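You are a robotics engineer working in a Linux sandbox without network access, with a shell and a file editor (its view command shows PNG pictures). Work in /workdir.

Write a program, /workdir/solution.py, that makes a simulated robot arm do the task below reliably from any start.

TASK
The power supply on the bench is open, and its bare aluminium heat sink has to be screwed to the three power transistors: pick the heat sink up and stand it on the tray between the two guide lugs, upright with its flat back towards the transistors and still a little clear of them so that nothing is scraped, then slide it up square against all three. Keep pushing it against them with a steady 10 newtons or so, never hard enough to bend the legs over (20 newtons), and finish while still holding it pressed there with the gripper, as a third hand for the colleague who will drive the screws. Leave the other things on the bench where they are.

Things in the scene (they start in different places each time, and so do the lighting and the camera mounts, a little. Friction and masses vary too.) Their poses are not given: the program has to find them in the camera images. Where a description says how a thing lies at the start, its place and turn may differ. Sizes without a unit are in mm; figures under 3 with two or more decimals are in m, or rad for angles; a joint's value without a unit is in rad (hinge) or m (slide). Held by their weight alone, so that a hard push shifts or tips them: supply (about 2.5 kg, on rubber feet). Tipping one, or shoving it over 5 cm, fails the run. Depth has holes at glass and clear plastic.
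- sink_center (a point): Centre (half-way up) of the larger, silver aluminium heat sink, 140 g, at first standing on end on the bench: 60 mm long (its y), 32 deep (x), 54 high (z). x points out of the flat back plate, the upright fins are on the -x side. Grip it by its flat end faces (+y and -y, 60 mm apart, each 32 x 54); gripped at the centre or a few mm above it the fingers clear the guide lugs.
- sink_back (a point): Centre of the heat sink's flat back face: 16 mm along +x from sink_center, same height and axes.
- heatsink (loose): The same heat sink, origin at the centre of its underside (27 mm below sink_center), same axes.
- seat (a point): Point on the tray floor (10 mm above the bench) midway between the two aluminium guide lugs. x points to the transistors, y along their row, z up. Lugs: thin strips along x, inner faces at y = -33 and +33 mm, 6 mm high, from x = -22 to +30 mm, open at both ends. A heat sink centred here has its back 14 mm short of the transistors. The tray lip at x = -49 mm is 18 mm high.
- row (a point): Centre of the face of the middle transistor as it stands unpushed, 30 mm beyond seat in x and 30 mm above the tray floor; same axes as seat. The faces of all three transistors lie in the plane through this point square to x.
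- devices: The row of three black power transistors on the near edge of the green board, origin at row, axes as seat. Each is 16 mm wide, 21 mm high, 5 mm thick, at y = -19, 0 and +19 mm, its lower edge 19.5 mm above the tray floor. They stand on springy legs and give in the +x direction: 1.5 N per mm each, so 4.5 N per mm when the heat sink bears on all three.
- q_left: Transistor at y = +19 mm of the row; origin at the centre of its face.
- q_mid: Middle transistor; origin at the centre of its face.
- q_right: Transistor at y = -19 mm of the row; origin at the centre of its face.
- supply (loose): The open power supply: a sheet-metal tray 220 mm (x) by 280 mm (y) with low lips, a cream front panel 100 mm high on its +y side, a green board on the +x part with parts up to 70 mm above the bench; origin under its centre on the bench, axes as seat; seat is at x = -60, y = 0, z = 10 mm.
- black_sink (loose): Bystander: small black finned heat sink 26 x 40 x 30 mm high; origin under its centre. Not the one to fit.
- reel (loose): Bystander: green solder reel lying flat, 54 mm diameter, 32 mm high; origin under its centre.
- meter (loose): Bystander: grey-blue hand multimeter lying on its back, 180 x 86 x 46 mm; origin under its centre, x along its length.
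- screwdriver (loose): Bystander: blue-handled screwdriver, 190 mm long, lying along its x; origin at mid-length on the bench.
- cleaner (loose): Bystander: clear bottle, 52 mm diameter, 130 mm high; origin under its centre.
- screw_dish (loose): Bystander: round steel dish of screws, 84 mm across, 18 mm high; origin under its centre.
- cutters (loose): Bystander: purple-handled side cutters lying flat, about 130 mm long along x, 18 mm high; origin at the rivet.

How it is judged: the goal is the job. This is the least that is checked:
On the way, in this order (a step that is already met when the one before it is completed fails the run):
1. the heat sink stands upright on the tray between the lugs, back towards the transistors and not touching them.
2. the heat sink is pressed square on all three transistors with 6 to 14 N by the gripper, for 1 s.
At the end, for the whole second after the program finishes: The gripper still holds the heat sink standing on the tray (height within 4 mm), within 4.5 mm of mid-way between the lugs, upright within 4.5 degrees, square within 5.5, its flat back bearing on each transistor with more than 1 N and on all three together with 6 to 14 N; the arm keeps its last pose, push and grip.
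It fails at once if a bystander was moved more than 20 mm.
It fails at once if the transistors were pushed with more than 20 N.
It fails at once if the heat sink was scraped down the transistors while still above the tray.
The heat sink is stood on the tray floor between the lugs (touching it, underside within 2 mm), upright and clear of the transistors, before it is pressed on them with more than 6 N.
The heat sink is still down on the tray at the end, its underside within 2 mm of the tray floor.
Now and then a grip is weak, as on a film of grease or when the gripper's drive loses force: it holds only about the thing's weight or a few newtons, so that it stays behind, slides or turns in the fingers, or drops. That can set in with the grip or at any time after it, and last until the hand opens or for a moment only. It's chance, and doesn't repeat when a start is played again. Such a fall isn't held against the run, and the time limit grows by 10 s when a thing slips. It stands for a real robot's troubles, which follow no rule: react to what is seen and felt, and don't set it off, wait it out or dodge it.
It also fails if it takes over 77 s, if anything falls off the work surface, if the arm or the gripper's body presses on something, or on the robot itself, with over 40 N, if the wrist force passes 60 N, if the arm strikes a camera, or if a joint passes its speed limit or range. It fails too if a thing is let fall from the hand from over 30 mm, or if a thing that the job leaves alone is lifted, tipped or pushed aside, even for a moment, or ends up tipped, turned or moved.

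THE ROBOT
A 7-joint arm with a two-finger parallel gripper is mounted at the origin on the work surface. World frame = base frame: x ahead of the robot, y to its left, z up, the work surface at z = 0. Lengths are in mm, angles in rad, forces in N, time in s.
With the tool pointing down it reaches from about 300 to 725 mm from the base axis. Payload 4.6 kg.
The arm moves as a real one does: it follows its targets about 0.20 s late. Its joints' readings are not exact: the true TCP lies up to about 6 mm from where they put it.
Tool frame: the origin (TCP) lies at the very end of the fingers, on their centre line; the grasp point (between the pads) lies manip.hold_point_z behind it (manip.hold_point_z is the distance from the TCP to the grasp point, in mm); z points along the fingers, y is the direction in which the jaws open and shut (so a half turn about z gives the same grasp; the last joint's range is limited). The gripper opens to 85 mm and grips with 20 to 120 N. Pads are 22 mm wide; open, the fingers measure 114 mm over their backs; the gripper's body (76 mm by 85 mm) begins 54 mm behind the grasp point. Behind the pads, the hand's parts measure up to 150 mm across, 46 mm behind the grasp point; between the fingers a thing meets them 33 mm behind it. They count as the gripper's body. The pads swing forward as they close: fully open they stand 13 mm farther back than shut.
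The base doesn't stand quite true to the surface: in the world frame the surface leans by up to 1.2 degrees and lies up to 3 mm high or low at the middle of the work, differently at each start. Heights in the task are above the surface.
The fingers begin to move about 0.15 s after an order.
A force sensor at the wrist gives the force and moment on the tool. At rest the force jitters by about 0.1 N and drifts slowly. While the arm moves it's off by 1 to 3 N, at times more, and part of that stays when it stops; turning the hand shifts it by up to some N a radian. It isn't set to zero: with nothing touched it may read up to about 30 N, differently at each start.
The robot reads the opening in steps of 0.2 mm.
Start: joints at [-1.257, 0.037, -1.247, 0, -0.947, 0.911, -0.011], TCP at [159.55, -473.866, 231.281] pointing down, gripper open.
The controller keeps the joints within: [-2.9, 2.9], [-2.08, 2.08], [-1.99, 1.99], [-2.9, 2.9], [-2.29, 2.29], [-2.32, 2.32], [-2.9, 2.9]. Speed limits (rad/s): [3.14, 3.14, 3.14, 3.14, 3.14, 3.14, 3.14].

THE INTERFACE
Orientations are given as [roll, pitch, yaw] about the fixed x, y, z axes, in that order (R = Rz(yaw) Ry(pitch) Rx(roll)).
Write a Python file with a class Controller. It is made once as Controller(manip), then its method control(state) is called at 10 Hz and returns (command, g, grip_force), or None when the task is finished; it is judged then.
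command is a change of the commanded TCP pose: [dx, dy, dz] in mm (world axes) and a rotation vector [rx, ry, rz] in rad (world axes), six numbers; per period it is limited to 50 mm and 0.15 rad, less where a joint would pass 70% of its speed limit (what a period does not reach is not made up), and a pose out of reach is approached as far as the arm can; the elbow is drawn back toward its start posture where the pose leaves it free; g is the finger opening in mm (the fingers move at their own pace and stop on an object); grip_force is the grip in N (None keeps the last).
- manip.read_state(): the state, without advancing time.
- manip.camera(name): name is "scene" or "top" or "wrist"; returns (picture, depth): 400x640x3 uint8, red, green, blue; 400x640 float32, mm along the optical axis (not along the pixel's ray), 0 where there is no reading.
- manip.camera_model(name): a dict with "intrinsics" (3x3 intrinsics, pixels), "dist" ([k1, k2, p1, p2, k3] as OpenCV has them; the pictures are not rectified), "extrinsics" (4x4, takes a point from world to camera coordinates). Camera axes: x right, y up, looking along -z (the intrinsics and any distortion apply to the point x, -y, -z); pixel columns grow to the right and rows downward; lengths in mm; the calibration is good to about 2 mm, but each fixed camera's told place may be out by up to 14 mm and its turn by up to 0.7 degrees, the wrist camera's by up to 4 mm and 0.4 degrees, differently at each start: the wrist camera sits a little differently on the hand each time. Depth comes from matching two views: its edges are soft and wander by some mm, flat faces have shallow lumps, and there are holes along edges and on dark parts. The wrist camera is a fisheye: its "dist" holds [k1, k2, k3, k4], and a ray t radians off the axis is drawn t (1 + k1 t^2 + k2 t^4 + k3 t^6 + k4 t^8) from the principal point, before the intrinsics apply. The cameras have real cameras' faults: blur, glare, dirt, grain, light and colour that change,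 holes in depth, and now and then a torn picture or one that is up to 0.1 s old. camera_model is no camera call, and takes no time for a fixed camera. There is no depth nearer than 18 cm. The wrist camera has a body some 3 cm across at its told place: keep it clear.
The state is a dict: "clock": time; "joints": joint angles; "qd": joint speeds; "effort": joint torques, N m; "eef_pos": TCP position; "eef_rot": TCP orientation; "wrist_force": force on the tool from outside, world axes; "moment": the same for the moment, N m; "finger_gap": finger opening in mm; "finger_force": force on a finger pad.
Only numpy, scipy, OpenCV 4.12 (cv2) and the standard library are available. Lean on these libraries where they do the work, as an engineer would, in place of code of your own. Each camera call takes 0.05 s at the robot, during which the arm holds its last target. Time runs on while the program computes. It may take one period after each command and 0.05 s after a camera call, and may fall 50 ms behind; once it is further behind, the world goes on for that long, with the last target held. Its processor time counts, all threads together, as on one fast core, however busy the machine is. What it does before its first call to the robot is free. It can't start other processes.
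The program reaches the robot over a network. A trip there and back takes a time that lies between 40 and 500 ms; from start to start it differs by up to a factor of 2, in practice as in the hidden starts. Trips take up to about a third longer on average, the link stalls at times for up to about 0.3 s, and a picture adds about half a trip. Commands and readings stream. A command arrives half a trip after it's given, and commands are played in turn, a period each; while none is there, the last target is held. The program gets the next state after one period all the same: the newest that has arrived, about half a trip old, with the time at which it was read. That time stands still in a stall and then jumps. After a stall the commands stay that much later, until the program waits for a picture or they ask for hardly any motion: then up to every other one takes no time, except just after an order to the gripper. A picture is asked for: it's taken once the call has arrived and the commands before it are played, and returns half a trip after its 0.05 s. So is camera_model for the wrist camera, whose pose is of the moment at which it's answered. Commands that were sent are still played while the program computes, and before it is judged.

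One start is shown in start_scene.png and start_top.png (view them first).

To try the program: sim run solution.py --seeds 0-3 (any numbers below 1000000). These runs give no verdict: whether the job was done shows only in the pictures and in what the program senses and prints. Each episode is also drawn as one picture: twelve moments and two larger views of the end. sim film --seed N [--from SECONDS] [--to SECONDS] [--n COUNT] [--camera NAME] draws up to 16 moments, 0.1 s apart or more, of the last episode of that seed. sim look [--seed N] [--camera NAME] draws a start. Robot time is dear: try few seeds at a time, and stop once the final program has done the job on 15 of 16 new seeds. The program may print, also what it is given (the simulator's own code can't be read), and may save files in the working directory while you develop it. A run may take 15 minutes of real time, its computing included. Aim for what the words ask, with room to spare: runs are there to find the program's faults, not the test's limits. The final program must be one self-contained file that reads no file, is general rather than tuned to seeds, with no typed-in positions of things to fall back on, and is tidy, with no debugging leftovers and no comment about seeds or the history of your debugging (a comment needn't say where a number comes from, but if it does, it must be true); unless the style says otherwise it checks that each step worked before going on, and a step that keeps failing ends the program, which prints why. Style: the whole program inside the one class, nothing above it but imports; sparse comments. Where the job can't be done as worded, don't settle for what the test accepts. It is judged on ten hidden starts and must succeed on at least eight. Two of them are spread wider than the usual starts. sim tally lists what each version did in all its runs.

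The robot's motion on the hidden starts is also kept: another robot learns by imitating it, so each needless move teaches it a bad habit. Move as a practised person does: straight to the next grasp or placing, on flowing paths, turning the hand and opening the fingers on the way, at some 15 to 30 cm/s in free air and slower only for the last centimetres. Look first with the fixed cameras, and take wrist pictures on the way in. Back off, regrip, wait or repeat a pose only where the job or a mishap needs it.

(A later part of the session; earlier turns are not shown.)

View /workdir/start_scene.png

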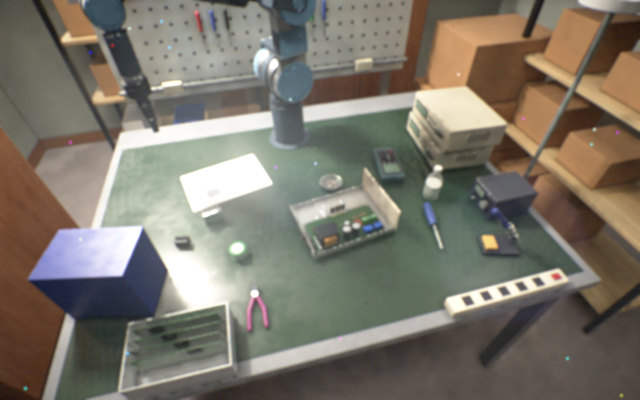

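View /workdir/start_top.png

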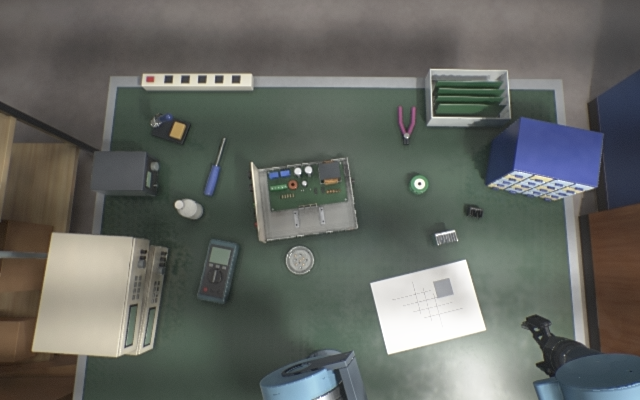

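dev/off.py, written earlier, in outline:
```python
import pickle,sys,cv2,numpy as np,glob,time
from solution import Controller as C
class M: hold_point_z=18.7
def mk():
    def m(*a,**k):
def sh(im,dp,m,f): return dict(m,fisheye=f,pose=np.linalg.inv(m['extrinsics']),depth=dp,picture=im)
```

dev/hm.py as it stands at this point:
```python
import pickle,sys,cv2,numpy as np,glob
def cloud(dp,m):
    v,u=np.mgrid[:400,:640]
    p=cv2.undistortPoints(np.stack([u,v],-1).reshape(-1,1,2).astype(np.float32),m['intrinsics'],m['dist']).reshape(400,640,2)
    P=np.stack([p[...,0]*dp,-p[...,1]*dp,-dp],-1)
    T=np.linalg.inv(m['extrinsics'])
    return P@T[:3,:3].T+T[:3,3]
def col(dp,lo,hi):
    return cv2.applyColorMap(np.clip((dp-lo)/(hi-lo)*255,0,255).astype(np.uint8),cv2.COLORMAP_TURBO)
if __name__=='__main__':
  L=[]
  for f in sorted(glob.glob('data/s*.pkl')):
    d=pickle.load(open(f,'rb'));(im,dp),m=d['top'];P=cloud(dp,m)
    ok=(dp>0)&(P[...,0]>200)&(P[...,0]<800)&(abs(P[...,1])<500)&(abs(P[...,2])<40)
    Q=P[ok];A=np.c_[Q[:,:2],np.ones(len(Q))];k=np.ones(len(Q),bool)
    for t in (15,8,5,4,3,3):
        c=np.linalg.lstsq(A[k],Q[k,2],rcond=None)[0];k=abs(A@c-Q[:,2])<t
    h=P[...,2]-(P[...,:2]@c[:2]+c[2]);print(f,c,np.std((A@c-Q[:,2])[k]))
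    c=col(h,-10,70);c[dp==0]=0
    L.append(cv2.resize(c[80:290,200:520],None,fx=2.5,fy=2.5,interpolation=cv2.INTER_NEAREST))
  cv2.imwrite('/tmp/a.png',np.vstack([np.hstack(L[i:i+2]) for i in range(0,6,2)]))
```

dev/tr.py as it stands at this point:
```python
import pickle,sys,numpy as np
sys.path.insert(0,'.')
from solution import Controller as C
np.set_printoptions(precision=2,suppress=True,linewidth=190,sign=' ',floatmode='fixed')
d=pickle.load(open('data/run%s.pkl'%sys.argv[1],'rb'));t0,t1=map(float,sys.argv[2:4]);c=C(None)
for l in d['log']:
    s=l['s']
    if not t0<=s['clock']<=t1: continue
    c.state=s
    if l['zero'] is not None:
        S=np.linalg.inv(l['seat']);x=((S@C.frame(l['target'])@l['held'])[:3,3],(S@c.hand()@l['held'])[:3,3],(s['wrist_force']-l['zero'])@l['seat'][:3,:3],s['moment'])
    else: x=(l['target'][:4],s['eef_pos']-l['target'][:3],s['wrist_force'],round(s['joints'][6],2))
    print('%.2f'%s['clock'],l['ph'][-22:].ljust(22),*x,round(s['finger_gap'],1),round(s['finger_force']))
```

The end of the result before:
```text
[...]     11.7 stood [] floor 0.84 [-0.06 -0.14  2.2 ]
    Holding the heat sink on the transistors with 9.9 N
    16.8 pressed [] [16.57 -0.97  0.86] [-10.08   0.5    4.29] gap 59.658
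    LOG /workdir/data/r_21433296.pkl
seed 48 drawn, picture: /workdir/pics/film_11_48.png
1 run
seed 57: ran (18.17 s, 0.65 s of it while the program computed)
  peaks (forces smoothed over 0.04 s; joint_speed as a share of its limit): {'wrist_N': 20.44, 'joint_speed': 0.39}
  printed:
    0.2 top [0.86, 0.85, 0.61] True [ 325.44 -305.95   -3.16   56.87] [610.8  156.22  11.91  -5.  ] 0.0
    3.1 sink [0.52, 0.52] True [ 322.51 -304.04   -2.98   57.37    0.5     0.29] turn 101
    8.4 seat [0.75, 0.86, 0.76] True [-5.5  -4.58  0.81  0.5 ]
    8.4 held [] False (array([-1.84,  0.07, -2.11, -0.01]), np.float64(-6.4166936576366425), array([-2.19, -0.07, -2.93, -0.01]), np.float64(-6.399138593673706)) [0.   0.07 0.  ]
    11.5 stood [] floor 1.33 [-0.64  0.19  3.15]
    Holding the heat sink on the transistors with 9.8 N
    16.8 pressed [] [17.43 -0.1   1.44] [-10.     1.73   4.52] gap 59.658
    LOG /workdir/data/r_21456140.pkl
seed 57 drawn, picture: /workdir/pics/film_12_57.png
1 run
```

```bash
cd /workdir; ls data; cat > dev/probe1.py <<'E'
import numpy as np, pickle
class Controller:
    def __init__(self, manip): self.m=manip
    def control(self, s):
        pickle.dump({'s':s,'top':(self.m.camera('top'), self.m.camera_model('top'))},open('/workdir/data/tmp.pkl','wb'))
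E
sim run dev/probe1.py --seeds 39; mv data/tmp.pkl data/s39_.pkl
cat > dev/d.py <<'E'
import sys;sys.path.insert(0,'dev')
from off import *
from hm import col
d=pickle.load(open('data/s39_.pkl','rb'));(im,dp),m=d['top'];c=mk();s=sh(im,dp,m,False)
P=c.cloud(s);a=col(np.nan_to_num(P[...,2]),-10,80);a[dp==0]=0
z=lambda a:cv2.resize(a[130:260,350:550],None,fx=4,fy=4,interpolation=0)
d=pickle.load(open('data/run57.pkl','rb'));s=d['shots'][1];b=col(s['depth'],170,280);b[s['depth']==0]=0
y=lambda a:cv2.resize(a[150:280,240:440],None,fx=4,fy=4,interpolation=0)
cv2.imwrite('/tmp/a.png',np.vstack([np.hstack([z(im[...,::-1]),z(a)]),np.hstack([y(s['picture'][...,::-1]),y(b)])]))
E
python3 dev/d.py; python3 dev/tr.py 48 10.3 17 | cut -c1-130;  python3 dev/tr.py 57 10.3 17| cut -c1-130
```

View /tmp/a.png

```text
p2.pkl
run11.pkl
run3.pkl
run48.pkl
run57.pkl
s0_862.pkl
s11_.pkl
s2_.pkl
s6_.pkl
s7_.pkl
s9_.pkl
seed 39: ran (1.59 s)
  peaks (forces smoothed over 0.04 s; joint_speed as a share of its limit): {'wrist_N': 0.04, 'joint_speed': 0.0}
1 run
10.39 stand/stand            [ 4.00 -0.00  2.10] [ 4.05 -0.00  3.30] [ 0.01 -0.00 -0.05] [-0.08 -0.21  0.15] 59.7 43
10.50 stand/stand            [ 4.00 -0.00  2.05] [ 4.04  0.01  3.25] [ 0.08 -0.37 -0.01] [-0.08 -0.19  0.14] 59.7 43
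10.60 stand/stand            [ 4.00 -0.00  1.89] [ 4.00  0.01  3.09] [ 0.30 -0.29 -0.21] [-0.09 -0.20  0.14] 59.7 43
10.71 stand/stand            [ 4.00 -0.00  1.61] [ 4.04  0.02  2.81] [ 0.29 -0.13 -0.41] [-0.08 -0.20  0.14] 59.7 43
10.80 stand/stand            [ 4.00 -0.00  1.35] [ 4.00 -0.00  2.55] [ 0.30 -0.26 -0.16] [-0.08 -0.19  0.14] 59.7 43
10.89 stand/stand            [ 4.00 -0.00  1.22] [ 4.04  0.01  2.42] [ 0.32 -0.17 -0.27] [-0.08 -0.19  0.14] 59.7 43
11.00 stand/stand            [ 4.00 -0.00  1.06] [ 4.03  0.01  2.26] [ 0.46 -0.00  0.02] [-0.08 -0.19  0.14] 59.7 43
11.10 stand/stand            [ 4.00 -0.00  0.82] [ 4.02 -0.07  2.02] [ 0.01 -0.22 -0.15] [-0.09 -0.19  0.15] 59.7 43
11.21 stand/stand            [ 4.00  0.00  0.58] [ 4.02 -0.07  1.78] [ 0.09 -0.13  0.01] [-0.08 -0.21  0.15] 59.7 43
11.30 stand/stand            [ 4.00 -0.00  0.40] [ 4.02 -0.05  1.60] [ 0.00 -0.14 -0.23] [-0.07 -0.21  0.14] 59.7 43
11.41 stand/stand            [ 4.00 -0.00  0.21] [ 4.03 -0.06  1.41] [ 0.26 -0.14  0.04] [-0.08 -0.20  0.14] 59.7 43
11.50 stand/stand            [ 4.00 -0.00  0.01] [ 4.01 -0.09  1.21] [ 0.24 -0.18 -0.13] [-0.07 -0.20  0.14] 59.7 43
11.61 stand/stand            [ 4.00 -0.00 -0.23] [ 4.00 -0.15  0.97] [ 0.27  0.02 -0.24] [-0.08 -0.20  0.14] 59.7 43
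11.70 press/press            [ 5.23  0.00  0.64] [ 4.03 -0.17  0.84] [-0.06 -0.14  2.20] [-0.12 -0.13  0.13] 59.7 43
11.80 press/press            [ 6.43 -0.00  0.64] [ 4.16 -0.18  0.82] [-0.52  0.01  4.25] [-0.14 -0.07  0.12] 59.7 44
11.90 press/press            [ 7.63  0.00  0.64] [ 4.29 -0.25  0.80] [-0.90  0.22  7.64] [-0.19  0.03  0.12] 59.7 44
12.00 press/press            [ 7.92  0.00  0.64] [ 4.41 -0.26  0.71] [-3.08  0.19 17.88] [-0.23  0.36  0.12] 59.7 45
12.09 press/press            [ 9.12 -0.00  0.64] [ 5.17 -0.31  0.75] [-1.82  0.27 12.89] [-0.26  0.19  0.13] 59.7 45
12.20 press/press            [10.32 -0.00  0.64] [ 6.09 -0.38  0.77] [-1.89  0.33 11.42] [-0.25  0.17  0.13] 59.7 45
12.30 press/press            [11.52 -0.00  0.64] [ 7.05 -0.43  0.77] [-1.71 -0.10 11.05] [-0.25  0.13  0.15] 59.7 45
12.41 press/press            [12.72 -0.00  0.64] [ 7.87 -0.48  0.78] [-1.66 -0.14 10.98] [-0.24  0.13  0.12] 59.7 45
12.49 press/press            [13.92 -0.00  0.69] [ 8.62 -0.54  0.76] [-1.75 -0.28 10.74] [-0.25  0.13  0.13] 59.7 45
12.60 press/press            [ 14.27   0.00   0.74] [ 9.80 -0.60  0.78] [-1.50  0.08 10.53] [-0.25  0.13  0.13] 59.7 45
12.70 press/press            [ 14.62   0.00   0.78] [10.96 -0.67  0.77] [-1.66  0.36 10.43] [-0.25  0.12  0.13] 59.7 45
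12.80 press/press            [ 14.97   0.00   0.83] [12.16 -0.73  0.78] [-1.53  0.15 10.33] [-0.24  0.12  0.12] 59.7 45
12.90 press/press            [15.33 -0.00  0.88] [13.22 -0.80  0.77] [-1.35 -0.10 10.36] [-0.24  0.11  0.13] 59.7 44
13.00 press/press            [ 15.69   0.00   0.92] [13.92 -0.84  0.77] [-1.19  0.21  9.91] [-0.24  0.09  0.13] 59.7 44
13.10 press/press            [16.04 -0.00  0.96] [14.37 -0.88  0.77] [-1.51  0.29  9.58] [-0.23  0.13  0.13] 59.7 44
13.20 press/press            [16.36 -0.00  1.01] [14.67 -0.88  0.78] [-2.54  0.38  9.54] [-0.22  0.19  0.11] 59.7 44
13.29 press/press            [ 16.65   0.00   1.05] [14.88 -0.89  0.78] [-2.92  0.42  9.80] [-0.20  0.32  0.09] 59.7 44
13.41 press/press            [16.92 -0.00  1.10] [15.12 -0.91  0.79] [-3.51  0.44 10.03] [-0.18  0.46  0.09] 59.7 44
13.49 press/press            [ 17.15   0.00   1.14] [15.23 -0.93  0.76] [-4.68  0.57 10.48] [-0.17  0.58  0.09] 59.7 44
13.59 press/press            [ 17.35   0.00   1.19] [15.41 -0.93  0.78] [-5.33  0.71 10.68] [-0.16  0.70  0.08] 59.7 44
13.70 press/press            [17.51 -0.00  1.24] [15.59 -0.94  0.78] [-6.25  0.70 10.79] [-0.15  0.83  0.07] 59.7 44
13.80 press/press            [17.65 -0.00  1.29] [15.72 -0.94  0.78] [-6.85  0.74 10.93] [-0.13  0.94  0.07] 59.7 44
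13.90 press/press            [ 17.76   0.00   1.34] [15.82 -0.95  0.78] [-7.43  1.09 10.91] [-0.13  1.03  0.07] 59.7 44
14.00 press/press            [17.86 -0.00  1.39] [15.94 -0.96  0.80] [-7.84  1.14 10.82] [-0.12  1.10  0.06] 59.7 44
14.11 press/press            [17.95 -0.00  1.44] [16.01 -0.98  0.79] [-7.97  1.04 10.78] [-0.12  1.17  0.05] 59.7 44
14.18 press/press            [18.04 -0.00  1.49] [16.05 -0.96  0.79] [-8.15  1.20 10.59] [-0.11  1.20  0.06] 59.7 44
14.28 press/press            [18.11 -0.00  1.54] [16.11 -0.98  0.79] [-8.41  1.22 10.29] [-0.11  1.24  0.06] 59.7 44
14.40 press/press            [ 18.18   0.00   1.58] [16.17 -0.96  0.80] [-8.76  0.83  9.93] [-0.20  1.25  0.05] 59.7 44
14.50 press/press            [ 18.23   0.00   1.62] [16.20 -0.96  0.80] [-8.91  0.66  9.59] [-0.21  1.28  0.05] 59.7 44
14.58 press/press            [18.28 -0.00  1.67] [16.22 -0.95  0.80] [-8.97  0.43  9.35] [-0.20  1.28  0.04] 59.7 44
14.69 press/press            [18.34 -0.00  1.70] [16.28 -0.97  0.83] [-9.01  0.53  8.85] [-0.21  1.30  0.05] 59.7 44
14.79 press/press            [18.39 -0.00  1.74] [16.28 -0.98  0.82] [-8.91  0.58  8.53] [-0.20  1.31  0.04] 59.7 44
14.89 press/press            [18.44 -0.00  1.77] [16.30 -0.95  0.83] [-9.02  0.58  8.22] [-0.21  1.30  0.04] 59.7 44
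15.01 press/press            [ 18.49   0.00   1.81] [16.32 -0.96  0.83] [-9.09  0.55  7.72] [-0.22  1.31  0.05] 59.7 44
15.08 press/press            [18.54 -0.00  1.84] [16.33 -0.97  0.83] [-9.04  0.41  7.51] [-0.22  1.33  0.05] 59.7 44
15.20 press/press            [18.59 -0.00  1.86] [16.33 -0.94  0.82] [-9.08  0.16  7.17] [-0.22  1.33  0.04] 59.7 44
15.30 press/press            [18.64 -0.00  1.89] [16.36 -0.97  0.83] [-9.18  0.55  6.92] [-0.22  1.34  0.05] 59.7 44
15.40 press/press            [18.68 -0.00  1.91] [16.37 -0.95  0.83] [-9.26  0.65  6.59] [-0.22  1.35  0.04] 59.7 44
15.50 press/press            [ 18.72   0.00   1.94] [16.38 -0.96  0.81] [-9.15  0.56  6.26] [-0.22  1.35  0.05] 59.7 44
15.60 press/press            [ 18.76   0.00   1.96] [16.42 -0.98  0.84] [-9.31  0.29  6.12] [-0.22  1.36  0.04] 59.7 44
15.70 press/press            [18.80 -0.00  1.98] [16.42 -0.96  0.83] [-9.37  0.44  6.03] [-0.23  1.37  0.05] 59.7 44
15.81 press/press            [18.83 -0.00  2.00] [16.43 -0.94  0.83] [-9.49  0.38  5.88] [-0.23  1.38  0.05] 59.7 44
15.90 press/press            [ 18.86   0.00   2.02] [16.46 -0.95  0.84] [-9.55  0.35  5.60] [-0.24  1.38  0.05] 59.7 44
16.00 press/press            [18.89 -0.00  2.04] [16.48 -0.95  0.84] [-9.61  0.31  5.48] [-0.23  1.40  0.03] 59.7 44
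16.10 press/press            [18.92 -0.00  2.05] [16.47 -0.95  0.83] [-9.61  0.12  5.32] [-0.23  1.39  0.04] 59.7 44
16.20 press/press            [18.93 -0.00  2.07] [16.50 -0.96  0.83] [-9.89  0.50  4.89] [-0.24  1.40  0.05] 59.7 44
16.28 press/press            [ 18.95   0.00   2.08] [16.51 -0.95  0.85] [-9.83  0.20  5.14] [-0.23  1.43  0.04] 59.7 44
16.40 press/press            [ 18.97   0.00   2.10] [16.52 -0.95  0.84] [-9.88  0.32  4.87] [-0.23  1.43  0.04] 59.7 44
16.48 press/press            [18.99 -0.00  2.11] [16.54 -0.94  0.84] [-9.84  0.26  4.33] [-0.22  1.43  0.04] 59.7 44
16.59 press/press            [19.00 -0.00  2.12] [16.54 -0.95  0.85] [-10.00   0.43   4.66] [-0.21  1.45  0.05] 59.7 44
16.70 press/press            [ 19.01   0.00   2.13] [16.56 -0.95  0.86] [-9.92  0.65  4.53] [-0.20  1.45  0.04] 59.7 44
16.79                        [ 19.01   0.00   2.13] [16.57 -0.97  0.86] [-10.08   0.50   4.29] [-0.20  1.47  0.05] 59.7 44
10.34 stand/stand/tare       [607.87 153.32  21.13  -0.08] [ 0.18 -0.13  0.48] [ -2.45 -22.57  -1.05] 0.31 59.7 43
10.44 stand/stand            [ 4.00  0.00  2.70] [ 4.30 -0.06  3.37] [ 0.18 -0.08 -0.13] [ 0.37 -0.05 -0.10] 59.7 43
10.56 stand/stand            [ 4.00  0.00  2.40] [ 4.38 -0.04  3.24] [-0.04  0.02 -0.06] [ 0.37 -0.05 -0.09] 59.7 43
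10.66 stand/stand            [ 4.00  0.00  2.10] [ 4.34 -0.07  3.14] [ 0.10  0.19  0.06] [ 0.37 -0.05 -0.10] 59.7 43
10.76 stand/stand            [ 4.00  0.00  1.80] [ 4.10 -0.14  2.92] [ 0.26  0.12  0.00] [ 0.38 -0.05 -0.09] 59.7 43
10.84 stand/stand            [ 4.00  0.00  1.55] [ 4.06 -0.17  2.75] [ 0.14  0.14 -0.09] [ 0.38 -0.05 -0.09] 59.7 43
10.96 stand/stand            [ 4.00 -0.00  1.28] [ 4.07 -0.17  2.48] [ 0.17 -0.14  0.00] [ 0.36 -0.05 -0.09] 59.7 43
11.06 stand/stand            [ 4.00  0.00  1.06] [ 4.11 -0.16  2.26] [ 0.18 -0.04  0.06] [ 0.37 -0.05 -0.09] 59.7 43
11.16 stand/stand            [ 4.00  0.00  0.86] [ 4.17 -0.14  2.06] [-0.00 -0.24  0.06] [ 0.38 -0.04 -0.09] 59.7 43
11.26 stand/stand            [ 4.00 -0.00  0.66] [ 4.22 -0.11  1.86] [ 0.12 -0.09 -0.19] [ 0.38 -0.05 -0.10] 59.7 43
11.36 stand/stand            [ 4.00  0.00  0.36] [ 4.14 -0.13  1.53] [-0.12 -0.03 -0.08] [ 0.38 -0.04 -0.09] 59.7 43
11.46 press/press            [ 5.33  0.00  1.13] [ 4.13 -0.14  1.33] [-0.64  0.19  3.15] [ 0.34  0.07 -0.11] 59.7 43
11.56 press/press            [ 6.53  0.00  1.13] [ 4.16 -0.16  1.29] [-1.44 -0.05  6.40] [ 0.26  0.23 -0.13] 59.7 44
11.66 press/press            [ 7.73  0.00  1.13] [ 4.19 -0.14  1.22] [-2.25  0.18 13.82] [ 0.15  0.41 -0.13] 59.7 44
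11.75 press/press            [ 8.93  0.00  1.13] [ 4.58 -0.02  1.24] [-2.96 -0.73 14.66] [-0.10  0.52 -0.13] 59.7 45
11.83 press/press            [10.13 -0.00  1.13] [ 5.10  0.09  1.23] [-2.82  0.59 14.18] [ 0.17  0.53 -0.14] 59.7 44
11.96 press/press            [11.33 -0.00  1.13] [ 6.08  0.07  1.24] [-2.49  0.12 13.35] [ 0.17  0.48 -0.12] 59.7 44
12.04 press/press            [12.53 -0.00  1.13] [ 7.07  0.07  1.26] [-2.45  0.02 13.14] [ 0.18  0.48 -0.13] 59.7 44
12.16 press/press            [ 13.73   0.00   1.13] [ 8.47  0.10  1.28] [-2.84  0.30 13.25] [ 0.19  0.48 -0.13] 59.7 44
12.26 press/press            [ 14.04   0.00   1.18] [ 9.67  0.09  1.29] [-2.51  0.05 13.06] [ 0.18  0.49 -0.13] 59.7 44
12.33 press/press            [ 14.34   0.00   1.23] [ 10.55   0.08   1.28] [-2.76 -0.00 13.31] [ 0.19  0.49 -0.13] 59.7 44
12.45 press/press            [ 14.64   0.00   1.28] [ 11.95   0.08   1.30] [-2.82  0.02 13.83] [ 0.18  0.49 -0.13] 59.7 44
12.54 press/press            [ 14.94   0.00   1.33] [ 12.79   0.09   1.31] [-2.75  0.17 13.45] [ 0.19  0.48 -0.14] 59.7 44
12.66 press/press            [ 15.24   0.00   1.38] [ 13.40   0.07   1.33] [-2.75  0.51 12.83] [ 0.21  0.47 -0.13] 59.7 44
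12.76 press/press            [ 15.55   0.00   1.43] [ 13.77   0.07   1.33] [-2.62  0.13 12.45] [ 0.22  0.44 -0.13] 59.7 44
12.86 press/press            [ 15.86   0.00   1.48] [ 14.06   0.08   1.32] [-2.50  0.36 12.11] [ 0.23  0.42 -0.12] 59.7 44
12.96 press/press            [ 16.19   0.00   1.53] [ 14.37   0.07   1.35] [-2.23  0.27 11.37] [ 0.24  0.40 -0.14] 59.7 44
13.05 press/press            [ 16.51   0.00   1.58] [ 14.62   0.05   1.33] [-2.29  0.19 10.83] [ 0.24  0.37 -0.13] 59.7 44
13.16 press/press            [16.82 -0.00  1.63] [ 14.94   0.06   1.35] [-2.48  0.25 10.34] [ 0.25  0.37 -0.12] 59.7 44
13.26 press/press            [17.12 -0.00  1.67] [ 15.19   0.05   1.35] [-2.68  0.19 10.22] [ 0.27  0.41 -0.13] 59.7 44
13.36 press/press            [17.43 -0.00  1.72] [ 15.42   0.03   1.35] [-2.75  0.49 10.01] [ 0.30  0.46 -0.14] 59.7 44
13.45 press/press            [ 17.70   0.00   1.77] [ 15.62   0.03   1.36] [-3.42  0.31 10.05] [ 0.34  0.54 -0.14] 59.7 44
13.56 press/press            [ 17.95   0.00   1.81] [15.82 -0.01  1.36] [-4.08  0.66 10.09] [ 0.36  0.63 -0.15] 59.7 44
13.65 press/press            [ 18.17   0.00   1.86] [15.99 -0.03  1.37] [-4.68  0.84  9.95] [ 0.40  0.72 -0.17] 59.7 44
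13.75 press/press            [ 18.39   0.00   1.90] [16.16 -0.01  1.36] [-4.95  0.74  9.95] [ 0.43  0.83 -0.16] 59.7 44
13.85 press/press            [ 18.57   0.00   1.95] [16.31 -0.02  1.38] [-5.77  1.03 10.15] [ 0.46  0.94 -0.15] 59.7 44
13.93 press/press            [18.74 -0.00  1.99] [16.39 -0.02  1.37] [-5.97  1.31 10.22] [ 0.50  1.01 -0.16] 59.7 44
14.05 press/press            [ 18.88   0.00   2.04] [16.55 -0.05  1.37] [-6.84  1.14 10.31] [ 0.54  1.11 -0.16] 59.7 44
14.15 press/press            [19.00 -0.00  2.09] [16.64 -0.05  1.36] [-7.22  1.31 10.19] [ 0.56  1.19 -0.15] 59.7 44
14.26 press/press            [19.11 -0.00  2.13] [16.75 -0.06  1.39] [-7.58  1.50 10.22] [ 0.60  1.25 -0.17] 59.7 44
14.36 press/press            [ 19.21   0.00   2.17] [16.83 -0.07  1.38] [-7.92  1.26  9.67] [ 0.62  1.31 -0.16] 59.7 44
14.46 press/press            [ 19.28   0.00   2.22] [16.89 -0.07  1.40] [-8.41  1.46  9.74] [ 0.63  1.35 -0.17] 59.7 44
14.55 press/press            [ 19.36   0.00   2.26] [16.96 -0.09  1.40] [-8.44  1.33  9.45] [ 0.67  1.38 -0.16] 59.7 44
14.66 press/press            [ 19.42   0.00   2.30] [16.97 -0.10  1.39] [-8.78  1.70  9.04] [ 0.68  1.41 -0.15] 59.7 44
14.75 press/press            [ 19.48   0.00   2.34] [17.02 -0.08  1.39] [-8.87  1.70  8.66] [ 0.68  1.43 -0.16] 59.7 44
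14.86 press/press            [19.54 -0.00  2.37] [17.06 -0.09  1.39] [-8.75  1.38  8.59] [ 0.65  1.45 -0.16] 59.7 44
14.96 press/press            [ 19.60   0.00   2.41] [17.09 -0.07  1.41] [-8.83  1.52  8.30] [ 0.67  1.46 -0.16] 59.7 44
15.06 press/press            [19.65 -0.00  2.44] [17.13 -0.08  1.42] [-8.96  1.56  7.98] [ 0.67  1.48 -0.17] 59.7 44
15.16 press/press            [ 19.71   0.00   2.47] [17.15 -0.10  1.40] [-8.95  1.32  7.67] [ 0.69  1.48 -0.16] 59.7 44
15.26 press/press            [ 19.75   0.00   2.50] [17.18 -0.07  1.43] [-9.21  1.52  7.44] [ 0.69  1.50 -0.16] 59.7 44
15.35 press/press            [ 19.79   0.00   2.53] [17.19 -0.10  1.42] [-9.28  1.79  7.33] [ 0.69  1.52 -0.17] 59.7 44
15.46 press/press            [19.83 -0.00  2.56] [17.24 -0.08  1.44] [-9.21  1.66  6.94] [ 0.71  1.52 -0.17] 59.7 43
15.55 press/press            [ 19.86   0.00   2.58] [17.25 -0.09  1.42] [-9.53  1.56  6.80] [ 0.71  1.53 -0.17] 59.7 43
15.64 press/press            [ 19.90   0.00   2.61] [17.26 -0.11  1.42] [-9.45  1.61  6.61] [ 0.72  1.54 -0.16] 59.7 43
15.75 press/press            [ 19.94   0.00   2.63] [17.27 -0.08  1.42] [-9.36  1.52  6.24] [ 0.73  1.55 -0.16] 59.7 43
15.86 press/press            [ 19.97   0.00   2.65] [17.30 -0.08  1.43] [-9.45  1.60  5.98] [ 0.72  1.56 -0.16] 59.7 43
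15.94 press/press            [20.00 -0.00  2.67] [17.31 -0.10  1.43] [-9.58  1.71  6.05] [ 0.73  1.57 -0.18] 59.7 43
16.06 press/press            [ 20.02   0.00   2.69] [17.35 -0.10  1.46] [-9.63  1.69  5.58] [ 0.73  1.58 -0.17] 59.7 43
16.16 press/press            [ 20.05   0.00   2.71] [17.34 -0.08  1.43] [-9.76  1.74  5.66] [ 0.73  1.58 -0.16] 59.7 43
16.26 press/press            [ 20.06   0.00   2.73] [17.37 -0.09  1.44] [-9.92  1.55  5.38] [ 0.75  1.61 -0.16] 59.7 43
16.36 press/press            [ 20.08   0.00   2.74] [17.40 -0.10  1.46] [-9.77  1.70  5.04] [ 0.75  1.59 -0.17] 59.7 43
16.45 press/press            [ 20.10   0.00   2.76] [17.41 -0.09  1.45] [-9.92  1.61  4.93] [ 0.74  1.62 -0.17] 59.7 43
16.56 press/press            [ 20.12   0.00   2.77] [17.42 -0.10  1.43] [-9.68  1.67  4.53] [ 0.77  1.56 -0.17] 59.7 43
16.63 press/press            [ 20.14   0.00   2.78] [17.42 -0.09  1.44] [-9.78  1.73  4.59] [ 0.76  1.59 -0.16] 59.7 43
16.76                        [ 20.14   0.00   2.78] [17.43 -0.10  1.44] [-10.00   1.73   4.52] [ 0.75  1.62 -0.16] 59.7 43
```

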